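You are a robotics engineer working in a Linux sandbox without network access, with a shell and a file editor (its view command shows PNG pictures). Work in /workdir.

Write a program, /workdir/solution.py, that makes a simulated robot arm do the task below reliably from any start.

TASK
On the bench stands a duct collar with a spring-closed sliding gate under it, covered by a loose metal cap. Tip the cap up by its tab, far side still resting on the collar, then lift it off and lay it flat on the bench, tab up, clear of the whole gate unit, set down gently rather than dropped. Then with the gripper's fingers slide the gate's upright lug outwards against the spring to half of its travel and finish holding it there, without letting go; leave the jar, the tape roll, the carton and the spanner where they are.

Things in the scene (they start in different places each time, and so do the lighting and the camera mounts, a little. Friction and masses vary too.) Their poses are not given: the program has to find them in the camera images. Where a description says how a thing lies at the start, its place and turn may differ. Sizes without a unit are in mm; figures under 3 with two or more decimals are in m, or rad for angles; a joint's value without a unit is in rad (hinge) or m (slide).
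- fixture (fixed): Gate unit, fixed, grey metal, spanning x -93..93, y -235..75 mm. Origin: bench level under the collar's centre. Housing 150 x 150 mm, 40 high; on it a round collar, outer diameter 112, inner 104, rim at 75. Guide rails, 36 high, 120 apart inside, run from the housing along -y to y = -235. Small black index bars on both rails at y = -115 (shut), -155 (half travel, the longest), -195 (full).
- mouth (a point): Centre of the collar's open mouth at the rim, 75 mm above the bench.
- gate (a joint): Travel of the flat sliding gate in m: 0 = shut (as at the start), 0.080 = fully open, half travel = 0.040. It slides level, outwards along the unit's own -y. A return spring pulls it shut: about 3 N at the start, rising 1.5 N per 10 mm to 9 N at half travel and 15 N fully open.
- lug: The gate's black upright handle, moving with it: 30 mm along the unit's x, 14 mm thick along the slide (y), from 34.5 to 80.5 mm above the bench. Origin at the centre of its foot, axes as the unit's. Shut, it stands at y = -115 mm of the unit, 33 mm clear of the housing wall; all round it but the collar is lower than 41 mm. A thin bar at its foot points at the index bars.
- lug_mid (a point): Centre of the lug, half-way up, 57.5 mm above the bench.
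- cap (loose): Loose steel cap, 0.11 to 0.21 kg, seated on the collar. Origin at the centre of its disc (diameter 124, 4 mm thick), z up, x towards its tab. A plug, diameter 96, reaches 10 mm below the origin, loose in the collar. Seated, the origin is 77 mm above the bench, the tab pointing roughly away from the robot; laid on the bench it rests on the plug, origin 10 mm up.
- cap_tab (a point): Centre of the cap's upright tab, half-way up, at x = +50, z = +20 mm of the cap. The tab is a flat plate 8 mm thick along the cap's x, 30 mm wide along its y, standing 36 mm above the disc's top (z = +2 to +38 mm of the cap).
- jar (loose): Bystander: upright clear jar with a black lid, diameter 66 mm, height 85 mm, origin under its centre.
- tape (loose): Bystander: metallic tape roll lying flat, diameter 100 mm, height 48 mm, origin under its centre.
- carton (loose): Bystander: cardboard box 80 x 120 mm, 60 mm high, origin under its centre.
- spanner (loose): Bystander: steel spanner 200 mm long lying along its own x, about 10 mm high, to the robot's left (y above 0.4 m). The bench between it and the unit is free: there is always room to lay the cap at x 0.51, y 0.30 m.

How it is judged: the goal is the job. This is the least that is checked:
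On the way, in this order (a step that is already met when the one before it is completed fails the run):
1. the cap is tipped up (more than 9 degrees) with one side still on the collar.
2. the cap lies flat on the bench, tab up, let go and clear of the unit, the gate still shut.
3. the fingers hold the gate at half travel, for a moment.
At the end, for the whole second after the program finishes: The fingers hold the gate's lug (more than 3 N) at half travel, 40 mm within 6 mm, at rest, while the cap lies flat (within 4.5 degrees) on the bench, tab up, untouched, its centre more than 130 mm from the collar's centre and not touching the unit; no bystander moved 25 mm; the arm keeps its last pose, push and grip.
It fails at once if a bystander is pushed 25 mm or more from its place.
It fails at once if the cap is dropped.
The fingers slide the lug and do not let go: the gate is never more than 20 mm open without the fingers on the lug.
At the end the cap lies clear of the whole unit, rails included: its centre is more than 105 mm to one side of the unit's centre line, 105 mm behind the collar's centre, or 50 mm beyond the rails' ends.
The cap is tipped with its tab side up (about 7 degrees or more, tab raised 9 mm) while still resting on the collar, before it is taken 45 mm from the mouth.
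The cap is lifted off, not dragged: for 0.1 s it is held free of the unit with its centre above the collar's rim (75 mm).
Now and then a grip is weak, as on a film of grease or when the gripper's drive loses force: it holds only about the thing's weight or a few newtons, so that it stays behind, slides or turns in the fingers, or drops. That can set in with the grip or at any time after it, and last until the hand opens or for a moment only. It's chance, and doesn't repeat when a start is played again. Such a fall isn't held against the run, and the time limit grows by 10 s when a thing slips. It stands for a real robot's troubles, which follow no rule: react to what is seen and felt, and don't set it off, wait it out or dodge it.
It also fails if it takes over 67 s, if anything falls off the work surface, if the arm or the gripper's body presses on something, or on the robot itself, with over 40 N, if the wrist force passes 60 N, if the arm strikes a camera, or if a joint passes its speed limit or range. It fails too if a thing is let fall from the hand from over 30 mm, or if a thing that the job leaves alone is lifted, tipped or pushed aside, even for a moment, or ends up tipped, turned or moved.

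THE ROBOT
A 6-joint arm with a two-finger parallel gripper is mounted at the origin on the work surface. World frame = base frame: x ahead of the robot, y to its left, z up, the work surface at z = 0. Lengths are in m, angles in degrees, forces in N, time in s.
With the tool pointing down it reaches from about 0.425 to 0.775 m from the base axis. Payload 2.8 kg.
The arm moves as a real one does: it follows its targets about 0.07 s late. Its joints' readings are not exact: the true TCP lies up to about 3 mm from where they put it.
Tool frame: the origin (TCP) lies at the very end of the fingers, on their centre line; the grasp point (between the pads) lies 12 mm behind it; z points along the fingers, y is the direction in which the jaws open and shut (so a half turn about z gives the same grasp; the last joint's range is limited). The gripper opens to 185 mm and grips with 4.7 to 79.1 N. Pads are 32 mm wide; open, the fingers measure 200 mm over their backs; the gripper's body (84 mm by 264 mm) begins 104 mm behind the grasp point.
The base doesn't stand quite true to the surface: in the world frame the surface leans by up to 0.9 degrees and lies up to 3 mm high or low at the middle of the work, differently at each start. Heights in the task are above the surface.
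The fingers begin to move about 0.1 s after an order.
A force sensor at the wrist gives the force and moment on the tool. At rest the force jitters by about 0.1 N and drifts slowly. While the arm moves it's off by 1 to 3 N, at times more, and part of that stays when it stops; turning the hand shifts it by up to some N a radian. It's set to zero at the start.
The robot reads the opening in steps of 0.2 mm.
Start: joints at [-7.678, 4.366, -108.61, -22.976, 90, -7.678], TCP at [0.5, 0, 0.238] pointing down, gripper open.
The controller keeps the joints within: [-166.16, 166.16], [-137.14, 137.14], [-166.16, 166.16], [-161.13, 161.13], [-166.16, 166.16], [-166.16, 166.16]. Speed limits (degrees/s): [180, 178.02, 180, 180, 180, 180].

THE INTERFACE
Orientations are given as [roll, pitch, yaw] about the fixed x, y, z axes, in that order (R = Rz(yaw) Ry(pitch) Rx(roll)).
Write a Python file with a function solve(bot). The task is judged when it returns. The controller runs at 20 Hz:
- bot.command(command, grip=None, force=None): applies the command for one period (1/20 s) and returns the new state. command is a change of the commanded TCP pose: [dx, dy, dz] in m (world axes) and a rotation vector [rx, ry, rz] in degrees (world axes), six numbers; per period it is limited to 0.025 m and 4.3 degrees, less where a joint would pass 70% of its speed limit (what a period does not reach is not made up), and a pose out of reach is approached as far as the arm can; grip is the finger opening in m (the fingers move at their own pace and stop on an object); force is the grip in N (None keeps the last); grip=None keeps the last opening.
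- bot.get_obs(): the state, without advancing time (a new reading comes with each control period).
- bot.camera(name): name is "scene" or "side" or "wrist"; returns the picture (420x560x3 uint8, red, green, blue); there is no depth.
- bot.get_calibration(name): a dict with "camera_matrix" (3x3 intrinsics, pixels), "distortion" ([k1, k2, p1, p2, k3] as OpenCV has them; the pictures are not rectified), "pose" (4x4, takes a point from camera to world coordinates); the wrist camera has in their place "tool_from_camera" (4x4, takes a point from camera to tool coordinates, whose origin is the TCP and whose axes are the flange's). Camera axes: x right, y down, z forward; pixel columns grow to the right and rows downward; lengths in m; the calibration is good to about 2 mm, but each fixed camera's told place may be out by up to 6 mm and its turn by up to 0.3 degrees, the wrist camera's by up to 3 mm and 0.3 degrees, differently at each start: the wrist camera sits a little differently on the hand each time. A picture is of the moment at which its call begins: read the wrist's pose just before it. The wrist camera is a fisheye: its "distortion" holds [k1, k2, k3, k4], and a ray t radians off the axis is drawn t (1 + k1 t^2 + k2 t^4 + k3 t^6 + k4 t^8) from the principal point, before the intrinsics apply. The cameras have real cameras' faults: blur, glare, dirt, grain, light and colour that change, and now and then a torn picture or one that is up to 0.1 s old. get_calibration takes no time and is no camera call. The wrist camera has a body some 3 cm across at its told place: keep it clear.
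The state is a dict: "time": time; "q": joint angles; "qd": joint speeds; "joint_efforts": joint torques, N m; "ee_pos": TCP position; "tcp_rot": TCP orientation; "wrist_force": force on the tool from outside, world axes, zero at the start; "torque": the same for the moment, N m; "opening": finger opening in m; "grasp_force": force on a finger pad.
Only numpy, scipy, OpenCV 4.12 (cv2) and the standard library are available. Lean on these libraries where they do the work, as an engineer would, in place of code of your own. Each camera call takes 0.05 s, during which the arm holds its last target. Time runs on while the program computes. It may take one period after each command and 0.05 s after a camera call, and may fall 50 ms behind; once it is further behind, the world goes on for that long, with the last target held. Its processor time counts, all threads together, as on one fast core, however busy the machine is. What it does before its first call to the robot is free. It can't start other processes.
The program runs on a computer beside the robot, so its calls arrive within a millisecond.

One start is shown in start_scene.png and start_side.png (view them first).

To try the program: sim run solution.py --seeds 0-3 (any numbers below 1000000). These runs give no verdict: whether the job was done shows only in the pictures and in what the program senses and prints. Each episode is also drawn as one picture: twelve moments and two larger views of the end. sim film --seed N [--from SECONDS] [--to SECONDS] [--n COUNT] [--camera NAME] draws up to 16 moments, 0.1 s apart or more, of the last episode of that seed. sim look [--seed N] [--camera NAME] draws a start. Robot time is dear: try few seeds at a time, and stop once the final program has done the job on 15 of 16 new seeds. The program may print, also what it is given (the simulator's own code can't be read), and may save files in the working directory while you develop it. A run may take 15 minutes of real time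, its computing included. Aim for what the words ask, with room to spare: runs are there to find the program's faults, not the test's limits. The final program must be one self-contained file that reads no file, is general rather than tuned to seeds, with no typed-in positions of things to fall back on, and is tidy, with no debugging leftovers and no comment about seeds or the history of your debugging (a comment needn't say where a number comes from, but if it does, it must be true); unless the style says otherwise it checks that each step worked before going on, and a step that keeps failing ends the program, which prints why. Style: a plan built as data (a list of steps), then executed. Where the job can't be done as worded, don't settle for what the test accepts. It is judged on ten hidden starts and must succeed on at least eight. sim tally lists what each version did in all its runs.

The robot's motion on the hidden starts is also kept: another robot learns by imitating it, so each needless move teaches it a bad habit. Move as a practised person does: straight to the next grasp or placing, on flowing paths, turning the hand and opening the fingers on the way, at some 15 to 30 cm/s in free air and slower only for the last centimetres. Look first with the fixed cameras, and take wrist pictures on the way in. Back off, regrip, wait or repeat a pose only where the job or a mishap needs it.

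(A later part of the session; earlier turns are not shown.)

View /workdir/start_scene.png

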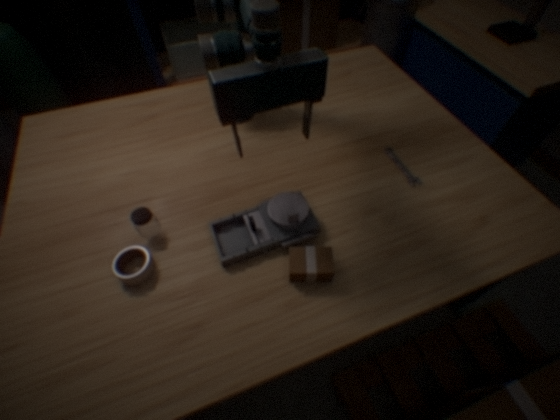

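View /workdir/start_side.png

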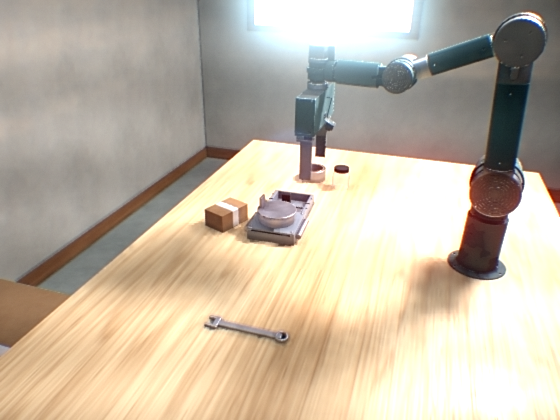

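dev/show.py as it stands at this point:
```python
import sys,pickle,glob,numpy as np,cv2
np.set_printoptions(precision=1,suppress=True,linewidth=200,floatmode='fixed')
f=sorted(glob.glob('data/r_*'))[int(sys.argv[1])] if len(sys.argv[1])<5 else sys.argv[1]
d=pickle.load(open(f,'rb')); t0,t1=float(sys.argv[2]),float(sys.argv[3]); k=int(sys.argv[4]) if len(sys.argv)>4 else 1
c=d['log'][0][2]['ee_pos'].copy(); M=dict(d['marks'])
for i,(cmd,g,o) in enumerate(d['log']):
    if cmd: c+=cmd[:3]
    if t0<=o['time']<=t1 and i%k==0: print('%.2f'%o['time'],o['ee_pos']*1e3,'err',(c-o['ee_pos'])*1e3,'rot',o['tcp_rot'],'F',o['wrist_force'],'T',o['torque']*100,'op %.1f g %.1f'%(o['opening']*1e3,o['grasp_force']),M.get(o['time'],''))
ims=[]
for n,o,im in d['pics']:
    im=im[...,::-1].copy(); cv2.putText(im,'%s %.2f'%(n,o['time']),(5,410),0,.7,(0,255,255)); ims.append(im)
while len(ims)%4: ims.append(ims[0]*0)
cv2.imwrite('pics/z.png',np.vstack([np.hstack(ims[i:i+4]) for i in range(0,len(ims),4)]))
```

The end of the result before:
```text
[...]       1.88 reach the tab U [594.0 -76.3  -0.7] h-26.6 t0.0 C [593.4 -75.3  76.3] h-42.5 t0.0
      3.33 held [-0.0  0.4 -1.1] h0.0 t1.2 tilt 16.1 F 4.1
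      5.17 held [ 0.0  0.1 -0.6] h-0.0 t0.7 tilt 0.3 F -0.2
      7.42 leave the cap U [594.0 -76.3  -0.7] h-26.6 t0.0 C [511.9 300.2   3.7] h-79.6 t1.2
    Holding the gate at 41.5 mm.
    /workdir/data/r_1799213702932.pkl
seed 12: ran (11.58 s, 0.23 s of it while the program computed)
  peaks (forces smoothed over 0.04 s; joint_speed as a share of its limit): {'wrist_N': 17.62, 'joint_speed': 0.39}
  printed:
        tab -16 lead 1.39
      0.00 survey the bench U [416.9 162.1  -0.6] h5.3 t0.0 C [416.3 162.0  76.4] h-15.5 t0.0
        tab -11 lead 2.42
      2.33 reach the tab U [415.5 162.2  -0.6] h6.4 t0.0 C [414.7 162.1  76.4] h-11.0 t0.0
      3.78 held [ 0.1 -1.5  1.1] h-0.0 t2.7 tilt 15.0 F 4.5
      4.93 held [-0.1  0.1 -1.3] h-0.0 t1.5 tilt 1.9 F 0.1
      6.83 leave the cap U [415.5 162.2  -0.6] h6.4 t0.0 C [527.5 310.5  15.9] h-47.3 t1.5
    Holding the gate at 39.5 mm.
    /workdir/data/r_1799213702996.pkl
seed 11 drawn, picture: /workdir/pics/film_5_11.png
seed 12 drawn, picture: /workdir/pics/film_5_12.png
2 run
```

View /workdir/pics/film_5_12.png

```bash
cd /workdir; python3 dev/show.py -2 1.5 12 | cut -c1-170 | awk 'NR<50 || NR>70&&NR<105 || NR>165'; python3 dev/show.py -1 0.9 4.2 | cut -c1-170
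```

View /workdir/pics/z.png

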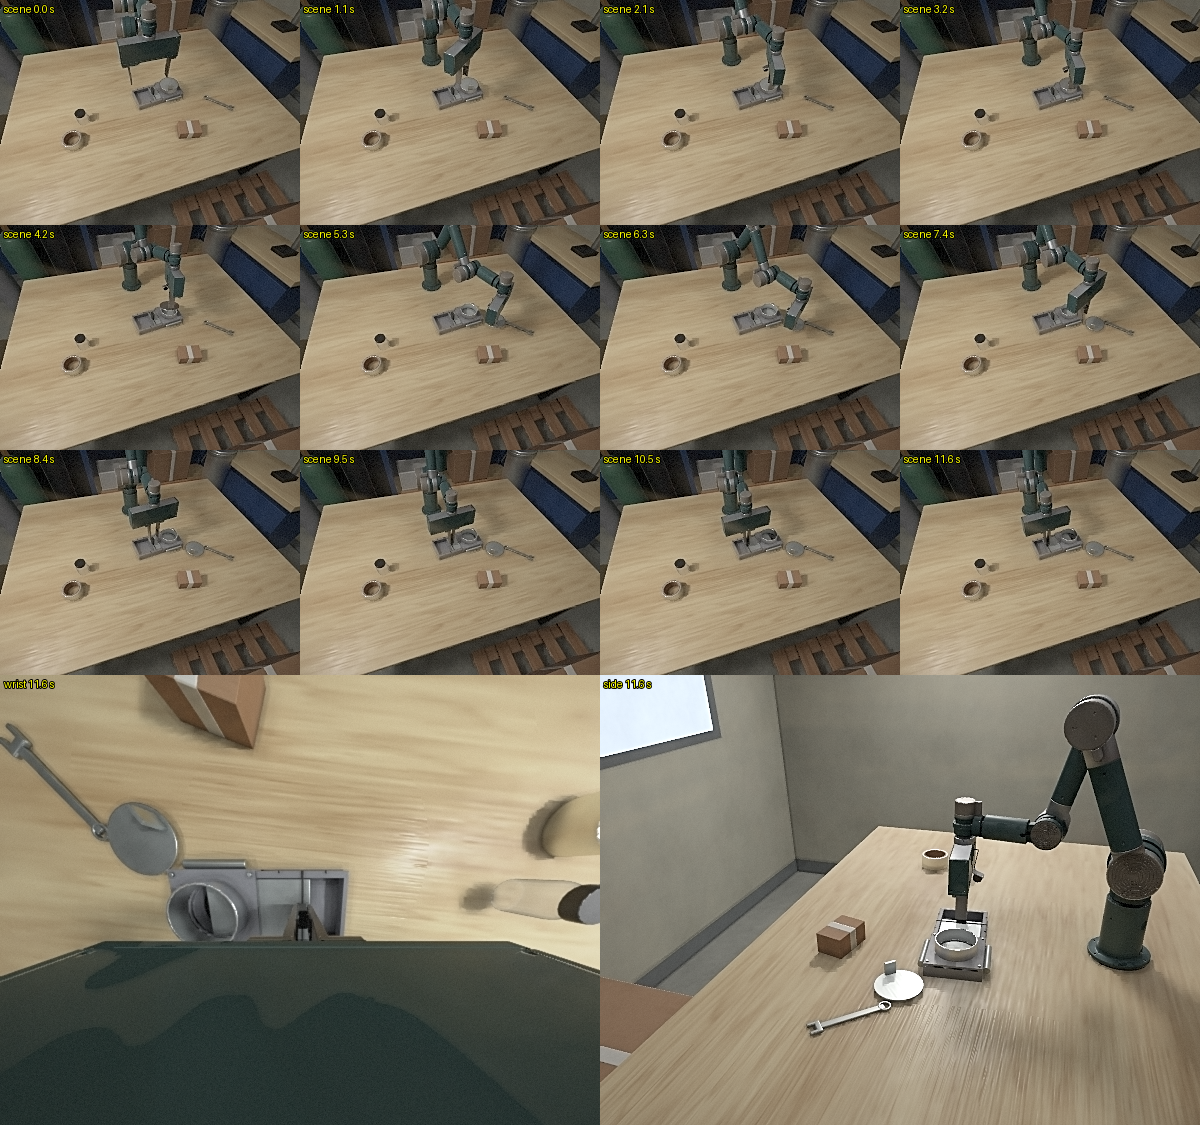

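```text
1.52 [ 630.1 -110.6  129.0] err [-0.8  0.2 -9.7] rot [179.8  -0.2  46.4] F [0.6 0.4 0.2] T [ 0.3  4.5 -0.7] op 42.1 g 0.0 
1.57 [ 630.1 -110.6  123.1] err [-0.7  0.5 -9.8] rot [179.9  -0.1  46.5] F [ 0.1 -0.3  0.7] T [ 1.6  2.6 -0.2] op 42.1 g 0.0 
1.62 [ 630.3 -110.6  117.1] err [-0.6  0.8 -9.8] rot [179.9  -0.1  46.6] F [ 0.6 -0.3  0.4] T [ 2.0 -0.0 -1.0] op 42.1 g 0.0 
1.68 [ 630.4 -110.7  111.0] err [-0.6  1.0 -9.5] rot [179.9  -0.1  46.8] F [0.5 0.2 0.3] T [ 1.7  1.7 -0.7] op 42.1 g 0.0 
1.73 [ 630.4 -110.7  104.9] err [-0.4  1.2 -8.7] rot [179.9  -0.1  47.0] F [ 0.6 -0.2 -0.0] T [ 1.3  1.3 -1.1] op 42.1 g 0.0 
1.77 [ 630.3 -110.7   99.2] err [-0.2  1.4 -7.2] rot [179.9  -0.1  47.1] F [0.7 0.2 0.1] T [ 1.1  0.6 -1.4] op 42.1 g 0.0 
1.82 [ 630.2 -110.6   94.2] err [ 0.1  1.4 -4.9] rot [180.0  -0.1  47.2] F [ 0.2 -0.2 -0.2] T [-0.0  0.9 -0.4] op 42.1 g 0.0 
1.88 [ 629.9 -110.5   90.4] err [ 0.3  1.4 -2.5] rot [-179.9   -0.0   47.3] F [ 0.4  0.1 -0.6] T [ 1.7  1.7 -1.0] op 42.1 g 0.0 grip the tab
1.93 [ 629.8 -110.5   88.2] err [ 0.4  1.4 -0.8] rot [-179.9   -0.0   47.3] F [ 0.7 -0.4 -1.0] T [ 0.7  0.7 -0.8] op 42.1 g 0.0 
1.98 [ 630.0 -110.4   87.5] err [ 0.2  1.3 -0.3] rot [-179.9   -0.1   47.4] F [ 0.5 -0.1 -0.7] T [ 0.2  1.6 -0.0] op 42.1 g 0.0 
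2.02 [ 630.4 -110.5   87.8] err [-0.1  1.4 -0.5] rot [-180.0   -0.1   47.4] F [ 0.6 -0.2  0.6] T [ 2.5 -1.3 -1.0] op 38.0 g 0.0 
2.08 [ 630.4 -110.5   87.8] err [-0.2  1.4 -0.6] rot [180.0  -0.1  47.4] F [0.6 0.0 0.4] T [-0.2  1.5 -0.9] op 30.3 g 0.0 
2.12 [ 630.4 -110.5   87.8] err [-0.2  1.4 -0.6] rot [180.0  -0.1  47.4] F [ 0.4 -0.0  0.3] T [ 2.3  2.3 -1.2] op 21.7 g 0.0 
2.17 [ 630.5 -110.4   87.8] err [-0.2  1.3 -0.6] rot [180.0  -0.1  47.4] F [ 0.6 -0.0  0.0] T [ 0.7  1.7 -0.1] op 12.5 g 0.0 
2.23 [ 630.5 -110.1   87.8] err [-0.3  1.0 -0.6] rot [-180.0   -0.1   47.4] F [ 0.5 -1.2 -0.0] T [-22.1   9.1   3.7] op 7.9 g 25.0 tip the cap
2.27 [ 630.6 -109.9   87.8] err [-0.3  0.8 -0.5] rot [-180.0   -0.1   47.4] F [ 0.6 -0.3  0.2] T [-12.2  -2.7  -0.3] op 7.9 g 24.9 
2.33 [ 630.7 -109.6   87.9] err [-0.5  0.6 -0.3] rot [180.0  -0.1  47.5] F [ 0.7 -0.6 -1.5] T [-6.3 -3.6 -1.3] op 7.9 g 25.0 
2.38 [ 631.1 -109.3   88.0] err [-0.9  0.3  0.2] rot [179.9  -0.2  47.5] F [ 1.0 -0.4 -1.1] T [-6.9 -4.9 -1.5] op 7.9 g 25.0 
2.42 [ 631.2 -108.8   87.8] err [-1.2 -0.1  1.3] rot [179.6  -0.2  47.6] F [ 0.4 -0.3  1.2] T [-15.0  17.5  -0.4] op 7.9 g 25.0 
2.48 [ 631.1 -108.8   88.2] err [-1.2  0.0  2.2] rot [179.2  -0.2  47.6] F [ 1.2 -0.6  1.0] T [ 6.1  6.8 -2.6] op 7.9 g 25.0 
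2.52 [ 631.0 -108.7   89.3] err [-1.3  0.1  2.6] rot [178.5  -0.2  47.6] F [ 0.7 -0.4  2.1] T [ 9.6 19.2  0.8] op 7.9 g 25.0 
2.58 [ 630.8 -108.5   90.8] err [-1.3  0.1  2.6] rot [177.6  -0.2  47.6] F [ 0.9 -0.8  2.0] T [ 8.0 12.9  0.5] op 7.9 g 25.0 
2.62 [ 630.5 -108.2   92.4] err [-1.3 -0.0  2.5] rot [176.8  -0.2  47.7] F [ 0.5 -0.8  2.0] T [ 9.5 12.5 -0.1] op 7.9 g 25.0 
2.67 [ 630.2 -107.8   94.0] err [-1.2 -0.1  2.4] rot [175.9  -0.2  47.7] F [ 0.7 -0.4  1.8] T [11.0 15.4  0.8] op 7.9 g 25.0 
2.73 [ 629.9 -107.5   95.6] err [-1.2 -0.2  2.4] rot [175.0  -0.2  47.7] F [ 0.9 -0.6  1.9] T [ 9.9 17.8  1.8] op 7.9 g 25.0 
2.77 [ 629.7 -107.3   97.2] err [-1.2 -0.2  2.3] rot [174.1  -0.2  47.7] F [ 0.6 -0.2  2.7] T [17.3 29.1  1.2] op 7.9 g 25.0 
2.83 [ 629.4 -107.0   98.7] err [-1.2 -0.2  2.3] rot [173.2  -0.2  47.7] F [ 1.0 -0.6  2.7] T [20.3 34.4  1.2] op 7.9 g 25.1 
2.88 [ 629.1 -106.7  100.3] err [-1.3 -0.2  2.3] rot [172.3  -0.2  47.7] F [ 0.3 -0.5  3.0] T [22.8 42.2  1.0] op 7.9 g 25.1 
2.92 [ 628.8 -106.4  101.9] err [-1.3 -0.2  2.3] rot [171.4  -0.2  47.7] F [ 0.2 -0.1  3.3] T [24.7 44.0  2.1] op 7.9 g 25.1 
2.98 [ 628.5 -106.0  103.5] err [-1.3 -0.2  2.3] rot [170.6  -0.2  47.7] F [-0.0 -0.2  3.4] T [27.5 47.4  2.4] op 7.9 g 25.1 
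3.02 [ 628.1 -105.7  105.1] err [-1.3 -0.2  2.3] rot [169.7  -0.2  47.7] F [ 0.2 -0.0  3.2] T [28.7 50.1  1.2] op 7.9 g 25.1 
3.08 [ 627.7 -105.4  106.6] err [-1.4 -0.2  2.3] rot [168.8  -0.2  47.7] F [ 0.0 -0.0  3.2] T [31.2 52.8  2.6] op 7.9 g 25.1 
3.12 [ 627.3 -105.0  108.2] err [-1.4 -0.2  2.3] rot [167.9  -0.2  47.7] F [-0.2  0.0  3.1] T [33.6 54.5  2.2] op 7.9 g 25.1 
3.17 [ 626.9 -104.6  109.7] err [-1.4 -0.2  2.2] rot [167.0  -0.2  47.7] F [-0.5  0.1  2.9] T [32.7 54.1  3.0] op 7.9 g 25.1 
3.23 [ 626.5 -104.1  111.2] err [-1.3 -0.3  2.0] rot [166.2  -0.2  47.7] F [-0.1 -0.0  3.2] T [36.8 52.6  0.7] op 7.9 g 25.1 
3.27 [ 626.0 -103.6  112.4] err [-1.1 -0.6  1.8] rot [165.4  -0.2  47.7] F [-0.1  0.6  3.1] T [44.5 52.3  0.0] op 7.9 g 25.1 
3.33 [ 625.5 -103.1  113.2] err [-0.7 -0.9  1.6] rot [164.9  -0.2  47.8] F [-0.1  0.8  3.5] T [47.1 53.8 -1.3] op 7.9 g 25.1 carry the cap
3.42 [ 624.8 -102.7  113.8] err [-0.1 -1.2  1.6] rot [164.4  -0.1  47.7] F [-0.9  1.8  2.9] T [77.3 77.6 -1.0] op 7.9 g 25.1 
3.48 [ 624.8 -102.9  114.4] err [-0.2 -1.1  2.0] rot [164.3  -0.1  47.7] F [-0.5  1.9  2.3] T [70.7 68.9  0.2] op 7.9 g 25.1 
3.52 [ 624.9 -103.3  115.5] err [-0.3 -0.6  3.2] rot [164.2  -0.1  47.6] F [ 0.1  0.2 -1.8] T [33.9 37.6  0.0] op 7.9 g 25.0 
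3.58 [ 625.0 -103.6  117.7] err [-0.4 -0.3  4.6] rot [164.0  -0.1  47.6] F [ 0.8 -0.3 -0.6] T [27.0 22.3  1.1] op 7.9 g 25.0 
3.62 [ 623.8 -103.4  119.7] err [ 0.7 -0.1  7.2] rot [164.2  -0.0  47.6] F [ 0.9  0.2 -1.6] T [28.4 30.3  0.7] op 7.9 g 25.0 
3.67 [ 622.3 -103.0  122.7] err [1.6 1.6 8.3] rot [164.4   0.1  47.5] F [-0.6  0.2 -2.1] T [22.9 39.9 -1.8] op 7.9 g 25.0 
3.73 [ 621.6 -101.7  127.1] err [0.9 5.2 6.6] rot [164.5   0.1  47.2] F [-0.3 -0.8 -1.0] T [13.3 32.2 -1.0] op 7.9 g 25.0 
3.77 [620.8 -98.6 131.1] err [-0.6 10.1  3.3] rot [164.8   0.0  46.7] F [ 0.8 -1.4 -0.4] T [ 7.0 27.0 -3.1] op 7.9 g 25.0 
3.83 [619.1 -92.6 133.4] err [-1.9 14.9  0.4] rot [165.4  -0.0  45.9] F [ 0.8 -2.3 -0.6] T [-2.5 23.7 -3.1] op 7.9 g 25.0 
3.88 [616.4 -83.0 133.7] err [-2.7 17.7 -1.3] rot [166.3  -0.1  44.8] F [ 0.4 -0.7 -0.8] T [ 8.4 22.2 -1.5] op 7.9 g 25.0 
3.92 [613.1 -70.9 132.6] err [-3.0 18.6 -1.7] rot [167.5  -0.2  43.6] F [ 0.5 -0.2 -1.0] T [16.6 22.1  0.1] op 7.9 g 25.0 
3.98 [609.5 -57.8 130.9] err [-3.1 18.4 -1.7] rot [168.8  -0.2  42.4] F [ 0.7  0.4 -0.8] T [20.4 20.7 -0.9] op 7.9 g 25.0 
5.08 [539.8 188.3  84.0] err [-5.9 13.9 -8.4] rot [-179.3    0.3   16.8] F [-0.7 -0.8 -1.3] T [-7.5 -3.1 -0.1] op 7.9 g 25.0 
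5.12 [536.7 198.3  81.1] err [-5.9 13.9 -8.3] rot [-179.3    0.3   15.8] F [-0.5  0.6 -0.5] T [-8.5 -2.6  0.3] op 7.9 g 25.0 
5.17 [533.7 208.2  78.2] err [-6.0 13.8 -8.3] rot [-179.3    0.3   14.7] F [ 0.1  0.4 -0.8] T [-7.6 -1.4 -1.0] op 7.9 g 25.0 set the cap down
5.28 [528.4 222.7  73.2] err [-3.7  8.7 -6.3] rot [-179.2    0.4   13.6] F [ 0.2 -2.3 -2.2] T [-27.0  -0.4   2.5] op 7.9 g 24.9 
5.33 [527.1 228.6  71.9] err [-4.9 11.0 -8.0] rot [-179.2    0.3   12.7] F [ 0.3 -1.3 -0.6] T [-20.2  -8.3  -1.1] op 7.9 g 25.0 
5.38 [525.1 236.0  69.6] err [-4.8  9.4 -9.0] rot [-179.2    0.2   11.8] F [-0.6  0.9 -0.6] T [-0.8 -0.4 -1.3] op 7.9 g 25.0 
5.42 [523.2 242.9  66.6] err [-4.0  6.1 -9.5] rot [-179.2    0.1   11.2] F [-0.2  1.4 -0.6] T [10.1  3.2 -0.4] op 7.9 g 25.0 
5.47 [521.9 247.7  63.3] err [-3.2  2.7 -9.9] rot [-179.2    0.1   10.9] F [-0.3  1.5 -0.9] T [10.0  3.7 -1.6] op 7.9 g 25.0 
5.53 [521.2 250.2  59.4] err [-2.6  0.5 -9.9] rot [-179.2   -0.0   10.7] F [ 0.3  1.3 -0.6] T [ 5.7  0.6 -1.1] op 7.9 g 25.0 
5.58 [520.7 250.8  54.7] err [-2.1 -0.1 -9.3] rot [-179.2   -0.0   10.6] F [ 0.1  0.1 -1.0] T [-2.5  0.3 -0.5] op 7.9 g 25.0 
5.62 [520.2 250.7  50.1] err [-1.6  0.0 -8.6] rot [-179.2   -0.0   10.5] F [ 0.0 -0.3 -1.5] T [-12.2  -2.2   0.1] op 7.9 g 25.0 
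5.67 [520.0 250.6  45.7] err [-1.4  0.1 -7.9] rot [-179.2   -0.1   10.5] F [ 0.0 -0.5 -2.3] T [-11.9  -0.3   0.5] op 7.9 g 25.0 
5.72 [519.8 250.6  41.8] err [-1.2  0.2 -7.1] rot [-179.2   -0.1   10.5] F [-0.1 -0.9 -1.4] T [-8.9 -1.7  1.1] op 7.9 g 25.0 
5.78 [519.7 250.5  38.1] err [-1.1  0.2 -5.8] rot [-179.2   -0.1   10.5] F [-0.1 -0.6 -1.4] T [-10.1  -2.7  -0.0] op 7.9 g 25.0 
5.83 [519.4 250.4  34.9] err [-0.8  0.3 -4.3] rot [-179.2   -0.1   10.5] F [-0.1 -0.7 -2.1] T [-9.6 -0.9 -1.0] op 7.9 g 25.0 
5.88 [519.1 250.3  32.4] err [-0.6  0.4 -2.9] rot [-179.2   -0.1   10.5] F [ 0.3 -0.4 -1.7] T [-10.3  -0.1   0.4] op 7.9 g 25.0 
5.92 [519.1 250.3  30.8] err [-0.5  0.4 -2.2] rot [-179.2   -0.1   10.5] F [ 0.3 -0.1 -1.6] T [-9.9 -0.5 -0.2] op 7.9 g 25.0 
5.97 [519.2 250.4  30.0] err [-0.6  0.3 -2.1] rot [-179.2   -0.1   10.5] F [ 0.2 -0.1 -1.4] T [-7.9 -0.3  0.3] op 7.9 g 25.0 
6.03 [519.4 250.4  29.4] err [-0.9  0.3 -2.3] rot [-179.2   -0.2   10.5] F [ 0.1 -0.2 -1.3] T [-7.9 -2.0 -1.2] op 7.9 g 25.0 
6.08 [519.6 250.5  28.8] err [-1.0  0.2 -2.5] rot [-179.2   -0.2   10.5] F [-0.0 -0.1 -1.0] T [-8.4 -2.7 -0.3] op 7.9 g 25.0 
6.12 [519.6 250.5  28.0] err [-1.0  0.2 -2.6] rot [-179.2   -0.2   10.5] F [ 0.1 -0.5 -1.1] T [-12.2  -3.0  -0.1] op 7.9 g 25.0 
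6.17 [519.5 250.6  27.1] err [-0.9  0.1 -2.5] rot [-179.1   -0.2   10.4] F [-0.2  0.1 -1.3] T [-6.8 -0.9 -1.5] op 7.9 g 25.0 
6.22 [519.4 250.6  26.1] err [-0.8  0.1 -2.3] rot [-179.1   -0.2   10.4] F [ 0.2 -0.1 -1.4] T [-9.0 -2.2 -1.7] op 7.9 g 25.0 
6.28 [519.3 250.6  25.2] err [-0.7  0.1 -2.2] rot [-179.1   -0.2   10.4] F [ 0.1 -0.4 -1.1] T [-9.3 -0.8  1.4] op 7.9 g 25.0 
6.33 [519.2 250.6  24.2] err [-0.6  0.1 -2.0] rot [-179.1   -0.1   10.4] F [ 0.1 -0.4 -1.4] T [-8.4 -1.5  0.9] op 7.9 g 25.0 
6.38 [519.2 250.6  23.4] err [-0.6  0.1 -1.9] rot [-179.1   -0.1   10.4] F [-0.3 -0.4 -1.3] T [-9.9 -1.2 -0.0] op 7.9 g 25.0 
6.42 [519.2 250.6  22.5] err [-0.6  0.1 -1.9] rot [-179.1   -0.1   10.4] F [ 0.2 -0.0 -1.4] T [-8.7 -1.1 -1.9] op 7.9 g 25.0 
6.47 [519.1 250.6  21.7] err [-0.5  0.1 -1.8] rot [-179.1   -0.1   10.4] F [-0.1 -0.0 -1.4] T [-8.8 -1.8  0.2] op 7.9 g 25.0 
6.53 [519.1 250.6  20.9] err [-0.5  0.1 -1.8] rot [-179.1   -0.1   10.4] F [-0.3  0.1 -1.4] T [-8.8 -1.7 -1.4] op 7.9 g 25.0 
6.58 [519.1 250.6  20.0] err [-0.5  0.1 -1.8] rot [-179.1   -0.1   10.4] F [ 0.1 -0.2 -1.2] T [-9.1 -0.8 -0.1] op 7.9 g 25.0 
6.62 [519.1 250.6  19.2] err [-0.5  0.1 -1.8] rot [-179.1   -0.1   10.4] F [-0.1  0.4 -1.3] T [-9.1 -1.5 -1.1] op 7.9 g 25.0 
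6.67 [519.1 250.6  18.4] err [-0.5  0.1 -1.8] rot [-179.1   -0.1   10.4] F [ 0.0 -0.0 -1.4] T [-8.8 -1.6  0.3] op 7.9 g 25.0 
6.72 [519.6 250.8  18.2] err [-1.0 -0.1 -2.3] rot [-179.1   -0.2   10.4] F [-3.2 -1.2  8.9] T [-23.1  72.8   2.0] op 7.9 g 25.0 
6.78 [520.1 251.0  18.2] err [-0.5 -0.2  0.0] rot [-179.1   -0.3   10.4] F [-2.3 -0.4  8.9] T [-14.4  59.9   3.0] op 7.9 g 25.0 leave the cap
9.97 [ 544.5 -179.4   55.3] err [-1.3 -1.5 -3.3] rot [-180.0   -0.1  -26.0] F [-0.2  0.1 -0.6] T [-1.0  0.5 -0.1] op 42.1 g 0.0 grip the lug
10.03 [ 544.1 -179.7   52.8] err [-0.9 -1.3 -1.4] rot [-180.0   -0.0  -26.0] F [-0.5  0.2 -0.8] T [-1.8  0.2 -0.6] op 42.1 g 0.0 
10.07 [ 544.0 -179.9   51.8] err [-0.8 -1.0 -0.5] rot [-180.0   -0.0  -26.0] F [-0.5  0.1 -0.4] T [-0.5  1.1  0.8] op 42.1 g 0.0 
10.12 [ 544.1 -180.3   51.9] err [-0.9 -0.6 -0.7] rot [-180.0   -0.1  -26.1] F [-0.2  0.3  0.8] T [-1.1 -1.1 -0.1] op 38.0 g 0.0 
10.18 [ 544.2 -180.6   52.1] err [-1.0 -0.4 -0.8] rot [-180.0   -0.1  -26.1] F [-0.3  0.0  0.8] T [-0.7 -1.7 -0.2] op 30.3 g 0.0 
10.22 [ 544.2 -180.7   52.1] err [-1.0 -0.2 -0.8] rot [-180.0   -0.1  -26.1] F [-0.1 -0.2  0.6] T [-0.9  0.8 -0.8] op 21.7 g 0.0 
10.28 [ 544.2 -180.8   52.1] err [-1.0 -0.2 -0.8] rot [180.0  -0.1 -26.1] F [ 0.2 -2.1 -0.6] T [-45.5 -10.7  26.4] op 14.0 g 22.7 slide the gate
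10.32 [ 544.2 -180.8   52.1] err [-1.0 -0.3 -0.8] rot [-180.0   -0.1  -26.0] F [ 1.6  3.0 -0.3] T [ 50.4 -30.8  18.6] op 14.0 g 22.0 
10.38 [ 544.2 -180.8   52.1] err [-1.2 -0.7 -0.8] rot [-180.0   -0.1  -26.0] F [ 3.1  2.4 -0.6] T [ 39.4 -66.0  19.1] op 14.0 g 22.0 
10.43 [ 544.1 -181.0   52.1] err [-1.6 -1.5 -0.8] rot [-180.0   -0.1  -26.0] F [3.6 2.8 0.2] T [ 42.7 -71.0  13.3] op 14.0 g 22.0 
10.47 [ 543.8 -181.7   52.1] err [-2.1 -2.5 -0.8] rot [-180.0   -0.1  -26.0] F [0.0 5.1 6.4] T [92.5 15.3 10.7] op 14.0 g 22.0 
10.53 [ 543.1 -183.1   52.0] err [-2.6 -3.4 -0.6] rot [-180.0   -0.2  -26.0] F [-6.2  8.7 17.3] T [178.3 178.3   6.6] op 14.0 g 22.0 
10.57 [ 542.2 -185.1   52.0] err [-3.0 -3.9 -0.4] rot [-180.0   -0.2  -26.0] F [-2.9  6.8 12.2] T [143.4  85.9   5.7] op 14.0 g 22.0 
10.62 [ 540.9 -187.6   52.1] err [-3.2 -4.1 -0.2] rot [-180.0   -0.1  -26.0] F [4.0 3.5 3.9] T [ 68.9 -86.3   6.5] op 14.0 g 22.0 
10.68 [ 539.6 -190.3   52.1] err [-3.1 -4.0 -0.2] rot [-180.0   -0.1  -26.0] F [6.4 3.3 2.0] T [  53.9 -138.9    7.3] op 14.0 g 22.0 
10.72 [ 538.3 -193.1   52.1] err [-3.0 -4.0 -0.2] rot [-180.0   -0.1  -26.0] F [5.6 3.5 2.0] T [  70.1 -128.4    9.6] op 14.0 g 22.0 
10.78 [ 537.0 -195.8   52.1] err [-3.0 -4.0 -0.1] rot [-180.0   -0.1  -26.0] F [4.8 4.4 2.8] T [  87.6 -119.2   10.3] op 14.0 g 22.0 
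10.82 [ 535.7 -198.5   52.1] err [-3.0 -4.1 -0.1] rot [-180.0   -0.1  -26.0] F [5.2 5.1 3.2] T [  95.8 -124.7    9.7] op 14.0 g 22.0 
10.88 [ 534.4 -201.1   52.1] err [-3.0 -4.1 -0.0] rot [-180.0   -0.1  -26.0] F [5.9 5.1 2.4] T [  99.0 -141.9    7.6] op 14.0 g 22.0 
10.93 [ 533.1 -203.7   52.1] err [-3.0 -4.2  0.0] rot [-180.0   -0.1  -26.0] F [6.6 5.1 1.7] T [ 103.7 -158.0    6.3] op 14.0 g 22.0 
10.97 [ 531.9 -206.3   52.1] err [-3.1 -4.4  0.0] rot [-180.0   -0.1  -26.0] F [7.1 5.6 1.6] T [ 110.2 -156.2    2.9] op 14.0 g 22.0 
11.03 [ 530.7 -208.8   52.1] err [-3.1 -4.5  0.1] rot [-179.9   -0.1  -26.0] F [6.8 6.1 1.8] T [ 120.6 -154.6    2.4] op 14.0 g 22.0 
11.07 [ 529.5 -211.3   52.1] err [-2.9 -4.3  0.1] rot [-179.9   -0.1  -26.0] F [6.7 6.2 2.4] T [ 129.1 -152.6    2.9] op 14.0 g 22.0 
11.12 [ 528.4 -213.6   52.2] err [-2.6 -3.7  0.1] rot [-179.9   -0.1  -26.0] F [6.4 6.6 1.9] T [ 133.7 -153.9    4.2] op 14.0 g 22.0 
11.18 [ 527.5 -215.4   52.1] err [-2.2 -2.9  0.2] rot [-179.9   -0.1  -26.0] F [6.3 7.0 1.9] T [ 138.8 -154.7    5.2] op 14.0 g 22.0 
11.22 [ 526.9 -216.6   52.1] err [-1.8 -2.1  0.2] rot [-179.9   -0.1  -26.0] F [6.0 6.9 2.2] T [ 145.3 -144.1    7.2] op 14.0 g 22.0 
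11.28 [ 526.7 -217.3   52.2] err [-1.5 -1.6  0.3] rot [-179.9   -0.1  -26.0] F [6.0 7.2 2.0] T [ 152.0 -136.1    5.3] op 14.0 g 22.0 
11.32 [ 526.6 -217.4   52.1] err [-1.4 -1.5  0.3] rot [-179.9   -0.1  -26.0] F [5.8 7.7 1.8] T [ 157.2 -127.9    5.1] op 14.0 g 22.0 
11.38 [ 526.6 -217.4   52.2] err [-1.4 -1.5  0.3] rot [-179.9   -0.1  -26.0] F [5.9 7.6 2.0] T [ 154.4 -129.4    4.2] op 14.0 g 22.0 
11.43 [ 526.6 -217.4   52.2] err [-1.3 -1.5  0.4] rot [-179.9   -0.1  -26.0] F [5.9 7.6 1.6] T [ 152.9 -132.5    3.4] op 14.0 g 22.0 
0.93 [489.8  54.1 216.2] err [ -5.5  10.6 -11.2] rot [179.7  -0.6  27.7] F [-0.2 -0.6  0.9] T [2.3 2.9 1.9] op 98.7 g 0.0 
0.98 [488.1  61.3 212.6] err [ -5.5  10.6 -11.2] rot [179.7  -0.6  31.3] F [-0.6 -0.2 -0.3] T [ 0.5  2.3 -0.1] op 89.4 g 0.0 
1.03 [486.5  68.5 208.9] err [ -5.6  10.5 -11.2] rot [179.6  -0.5  34.9] F [-0.7  0.6  0.1] T [0.5 1.9 1.1] op 80.0 g 0.0 
1.08 [484.8  75.7 205.2] err [ -5.6  10.5 -11.1] rot [179.6  -0.5  38.5] F [-0.4 -0.4 -0.0] T [1.9 3.0 0.2] op 70.5 g 0.0 
1.13 [483.2  83.0 201.5] err [ -5.7  10.5 -11.1] rot [179.6  -0.5  42.1] F [-0.1 -0.8 -0.5] T [2.6 1.6 1.6] op 61.1 g 0.0 
1.18 [481.6  90.2 197.8] err [ -5.7  10.5 -11.1] rot [179.6  -0.5  45.7] F [-0.1  0.2 -0.8] T [2.0 1.7 1.8] op 51.8 g 0.0 
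1.23 [479.9  97.4 194.2] err [ -5.8  10.4 -11.0] rot [179.5  -0.5  49.3] F [ 0.3 -0.5 -0.9] T [2.1 4.0 1.4] op 45.4 g 0.0 
1.28 [478.3 104.6 190.5] err [ -5.9  10.4 -11.0] rot [179.5  -0.4  52.9] F [0.2 0.2 0.3] T [1.3 3.6 0.1] op 43.2 g 0.0 
1.33 [476.7 111.8 186.9] err [ -5.9  10.4 -11.0] rot [179.5  -0.4  56.5] F [ 0.8 -0.4  0.2] T [1.9 2.2 0.1] op 42.4 g 0.0 
1.38 [475.1 119.0 183.2] err [ -6.0  10.3 -11.0] rot [179.5  -0.4  60.1] F [ 0.3 -1.0 -0.1] T [3.4 3.3 1.8] op 42.1 g 0.0 
1.43 [473.4 126.1 179.6] err [ -5.9   9.8 -10.9] rot [179.4  -0.4  63.6] F [0.9 0.0 0.5] T [4.0 4.0 0.0] op 42.1 g 0.0 
1.48 [471.9 132.9 176.0] err [ -5.7   8.5 -11.0] rot [179.4  -0.3  67.0] F [0.3 1.2 0.1] T [7.3 3.5 1.6] op 42.1 g 0.0 
1.53 [470.7 138.9 172.3] err [ -5.4   6.5 -11.7] rot [179.4  -0.3  69.9] F [-0.5  1.0  0.3] T [9.0 5.3 1.8] op 42.1 g 0.0 
1.58 [469.8 143.5 168.4] err [ -5.1   4.1 -12.6] rot [179.4  -0.3  72.0] F [-0.2  0.3  0.4] T [14.5  6.6  1.6] op 42.1 g 0.0 
1.63 [469.4 146.5 163.9] err [ -4.8   2.0 -13.4] rot [179.3  -0.3  73.4] F [-0.5  0.2  0.8] T [11.2  5.2  1.0] op 42.1 g 0.0 
1.73 [467.5 147.9 154.7] err [-2.9  0.8 -9.4] rot [179.6  -0.2  74.3] F [-0.9 -0.5 -1.0] T [ 2.9 14.1  0.1] op 42.1 g 0.0 
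1.78 [468.3 148.1 151.9] err [ -3.8   0.7 -11.5] rot [179.4  -0.3  74.4] F [ 0.3 -0.3  1.2] T [2.8 0.2 0.0] op 42.1 g 0.0 
1.83 [468.7 148.1 147.6] err [ -4.2   0.8 -12.1] rot [179.4  -0.3  74.5] F [ 0.4 -0.4  1.0] T [2.8 2.5 0.1] op 42.1 g 0.0 
1.88 [468.4 148.1 142.4] err [ -4.0   1.1 -11.8] rot [179.4  -0.3  74.6] F [ 0.1 -0.1  0.4] T [3.7 5.6 0.9] op 42.1 g 0.0 
1.93 [468.2 148.2 137.1] err [ -3.9   1.4 -11.8] rot [179.5  -0.2  74.9] F [ 0.1 -0.2  0.3] T [1.2 4.0 0.5] op 42.1 g 0.0 
1.98 [468.3 148.5 131.9] err [ -4.0   1.5 -12.4] rot [179.5  -0.2  75.3] F [ 0.5 -0.3  0.2] T [ 1.9  4.5 -1.0] op 42.1 g 0.0 
2.03 [468.3 149.0 126.3] err [ -4.2   1.6 -12.8] rot [179.4  -0.2  75.8] F [ 0.4 -0.6  0.5] T [2.6 3.3 0.3] op 42.1 g 0.0 
2.08 [468.3 149.4 120.4] err [ -4.2   1.6 -12.9] rot [179.4  -0.2  76.4] F [ 1.2 -0.5  0.9] T [2.4 1.5 0.0] op 42.1 g 0.0 
2.13 [468.2 149.9 114.2] err [ -4.2   1.6 -12.6] rot [179.5  -0.2  76.9] F [ 0.7 -0.0  0.0] T [3.8 4.0 1.8] op 42.1 g 0.0 
2.18 [467.9 150.3 108.1] err [ -4.0   1.5 -11.7] rot [179.5  -0.2  77.4] F [ 0.7 -0.3 -0.1] T [2.6 4.2 1.6] op 42.1 g 0.0 
2.23 [467.6 150.7 102.3] err [ -3.7   1.5 -10.1] rot [179.6  -0.2  77.9] F [ 0.6  0.1 -0.6] T [4.0 3.1 0.7] op 42.1 g 0.0 
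2.28 [467.2 151.0  97.2] err [-3.3  1.4 -7.8] rot [179.6  -0.1  78.3] F [ 0.2 -0.7 -0.7] T [4.8 4.0 1.8] op 42.1 g 0.0 
2.33 [466.7 151.2  93.4] err [-2.9  1.3 -5.4] rot [179.7  -0.1  78.6] F [ 0.2 -0.8 -1.2] T [3.3 2.3 1.6] op 42.1 g 0.0 grip the tab
2.38 [466.3 151.5  91.0] err [-2.5  1.0 -3.5] rot [179.8  -0.1  78.8] F [ 0.6 -0.4 -0.8] T [4.0 2.8 1.7] op 42.1 g 0.0 
2.43 [466.0 151.7  89.9] err [-2.2  0.8 -2.5] rot [179.8  -0.1  78.8] F [-0.1 -0.4 -0.9] T [3.0 3.0 0.8] op 42.1 g 0.0 
2.48 [465.9 151.9  89.8] err [-2.1  0.6 -2.3] rot [179.8  -0.1  78.9] F [ 0.1 -0.4 -0.2] T [1.7 5.3 0.6] op 38.0 g 0.0 
2.53 [465.8 152.1  89.8] err [-2.0  0.5 -2.3] rot [179.8  -0.2  78.9] F [ 0.2 -0.4  0.2] T [ 2.6  4.0 -0.3] op 30.3 g 0.0 
2.58 [465.7 152.2  89.7] err [-1.9  0.3 -2.3] rot [179.8  -0.2  78.9] F [ 0.2 -0.4  0.3] T [ 2.7  2.6 -0.1] op 21.7 g 0.0 
2.63 [465.5 152.3  89.6] err [-1.7  0.2 -2.2] rot [179.8  -0.2  79.0] F [ 0.2 -0.3  0.0] T [3.5 4.9 1.1] op 12.5 g 0.0 
2.68 [465.3 152.4  89.5] err [-1.5  0.1 -2.1] rot [179.8  -0.2  79.0] F [-0.3 -1.4  2.8] T [-20.3  18.9   2.2] op 7.9 g 24.9 tip the cap
2.73 [465.3 152.5  89.5] err [-1.5  0.1 -2.0] rot [179.8  -0.2  79.0] F [ 0.5 -0.8  0.9] T [-8.1 -8.5  0.6] op 7.9 g 25.0 
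2.78 [465.3 152.6  89.5] err [-1.5 -0.0 -1.8] rot [179.8  -0.2  79.0] F [ 0.5 -0.6  0.1] T [-6.3 -9.1  1.0] op 7.9 g 25.0 
2.83 [465.1 152.8  89.5] err [-1.4 -0.2 -1.2] rot [179.7  -0.2  79.0] F [ 0.7 -0.5 -1.2] T [-0.4 -3.8  0.9] op 7.9 g 25.0 
2.88 [464.8 153.3  89.7] err [-1.3 -0.7 -0.4] rot [179.5  -0.3  79.1] F [ 0.7 -0.1 -1.3] T [ 5.4 -2.4 -1.5] op 7.9 g 25.0 
2.93 [464.6 153.3  89.9] err [-1.2 -0.6  0.6] rot [179.1  -0.3  79.2] F [ 0.8 -0.7 -0.7] T [1.3 2.2 0.7] op 7.9 g 25.0 
2.98 [464.3 153.3  90.5] err [-1.2 -0.6  1.5] rot [178.4  -0.2  79.1] F [ 1.5 -0.8  3.1] T [ 1.2 19.6  1.9] op 7.9 g 25.1 
3.03 [464.1 153.3  91.5] err [-1.3 -0.6  2.3] rot [177.6  -0.2  79.2] F [ 1.7 -1.0  3.7] T [ 6.3 22.3  2.0] op 7.9 g 25.2 
3.08 [463.7 153.4  92.7] err [-1.2 -0.6  2.7] rot [176.8  -0.2  79.2] F [ 1.5 -0.4  4.6] T [ 7.2 25.6 -0.2] op 8.0 g 25.2 
3.13 [463.2 153.5  94.3] err [-1.1 -0.6  2.9] rot [175.9  -0.2  79.2] F [ 1.7 -0.6  4.5] T [ 8.1 26.7 -0.8] op 8.0 g 25.2 
3.18 [462.8 153.6  96.0] err [-1.0 -0.7  2.9] rot [175.0  -0.2  79.2] F [ 1.0 -0.7  4.8] T [ 9.0 29.8  0.8] op 7.9 g 25.2 
3.23 [462.4 153.7  97.8] err [-1.0 -0.7  2.9] rot [174.2  -0.2  79.2] F [ 1.1 -0.7  4.1] T [ 8.5 33.7 -0.3] op 7.9 g 25.2 
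3.28 [462.0 153.8  99.5] err [-0.9 -0.7  2.9] rot [173.3  -0.2  79.2] F [ 0.7 -0.5  4.0] T [10.4 38.7 -0.1] op 7.9 g 25.1 
3.33 [461.5 153.9 101.3] err [-0.9 -0.7  2.8] rot [172.4  -0.2  79.2] F [ 0.3 -0.2  3.3] T [12.5 51.1  0.7] op 7.9 g 25.1 
3.38 [460.9 154.0 103.2] err [-0.8 -0.8  2.5] rot [171.5  -0.2  79.2] F [-0.2 -0.0  1.5] T [11.5 62.4 -0.7] op 7.9 g 25.0 
3.43 [460.4 154.1 105.4] err [-0.8 -0.8  1.8] rot [170.6  -0.2  79.2] F [-0.1 -0.3 -0.7] T [ 9.7 39.0  1.1] op 7.9 g 25.0 
3.48 [460.1 154.1 107.6] err [-1.0 -0.7  0.9] rot [169.6  -0.2  79.2] F [-0.0 -0.4 -0.9] T [ 4.2 28.1  0.7] op 7.9 g 25.0 
3.53 [459.8 154.3 109.5] err [-1.2 -0.7  0.4] rot [168.7  -0.3  79.2] F [ 0.1 -0.2 -0.7] T [ 7.5 29.5  0.3] op 7.9 g 25.0 
3.58 [459.3 154.4 110.9] err [-1.2 -0.7  0.3] rot [167.8  -0.3  79.2] F [ 0.3 -0.4 -1.3] T [ 6.7 32.1  1.0] op 7.9 g 25.0 
3.63 [458.7 154.5 112.1] err [-1.2 -0.7  0.3] rot [166.9  -0.2  79.2] F [ 0.4 -0.7 -0.6] T [ 8.2 37.5 -0.6] op 7.9 g 25.0 
3.68 [458.1 154.6 113.3] err [-1.0 -0.7  0.2] rot [166.0  -0.2  79.2] F [ 0.8 -0.4  0.7] T [ 9.0 47.1  1.0] op 7.9 g 25.0 
3.73 [457.4 154.8 114.3] err [-0.8 -0.8  0.1] rot [165.3  -0.2  79.2] F [-0.3 -0.4  1.9] T [11.5 56.6  0.7] op 7.9 g 25.0 
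3.78 [456.8 154.9 114.9] err [-0.4 -0.9  0.0] rot [164.7  -0.2  79.3] F [-0.8 -0.4  3.3] T [12.9 64.4 -0.1] op 7.9 g 25.1 carry the cap
3.88 [456.0 154.9 115.2] err [ 0.3 -0.9  0.3] rot [164.3  -0.2  79.2] F [-1.5  0.1  2.7] T [ 26.9 105.0  -1.5] op 7.9 g 25.1 
3.93 [456.1 154.8 115.6] err [ 0.2 -0.8  1.0] rot [164.2  -0.2  79.2] F [-1.7  0.5  3.2] T [ 29.2 103.9  -2.3] op 7.9 g 25.1 
3.98 [456.2 154.7 115.9] err [ 0.1 -0.7  2.9] rot [164.2  -0.2  79.2] F [-1.7  0.7  1.7] T [ 26.5 107.4  -0.6] op 7.9 g 25.1 
4.03 [455.5 154.1 116.6] err [ 0.8 -0.1  5.9] rot [164.2  -0.0  79.1] F [ 0.8  0.1 -1.2] T [ 9.1 31.2  0.8] op 7.9 g 25.0 
4.08 [453.5 153.4 117.6] err [3.1 1.0 9.3] rot [164.5   0.1  79.1] F [-0.6  0.2 -2.8] T [ 7.6 54.1 -0.6] op 7.9 g 25.0 
4.13 [452.9 153.4 120.9] err [ 5.2  2.7 10.1] rot [164.7   0.2  79.0] F [-1.1 -0.9 -2.0] T [ 3.9 53.8 -2.1] op 7.9 g 25.0 
4.18 [453.9 154.4 125.3] err [7.4 5.4 8.3] rot [164.8   0.1  78.5] F [-1.6 -1.3 -0.6] T [-4.3 55.2 -2.1] op 7.9 g 25.0
```

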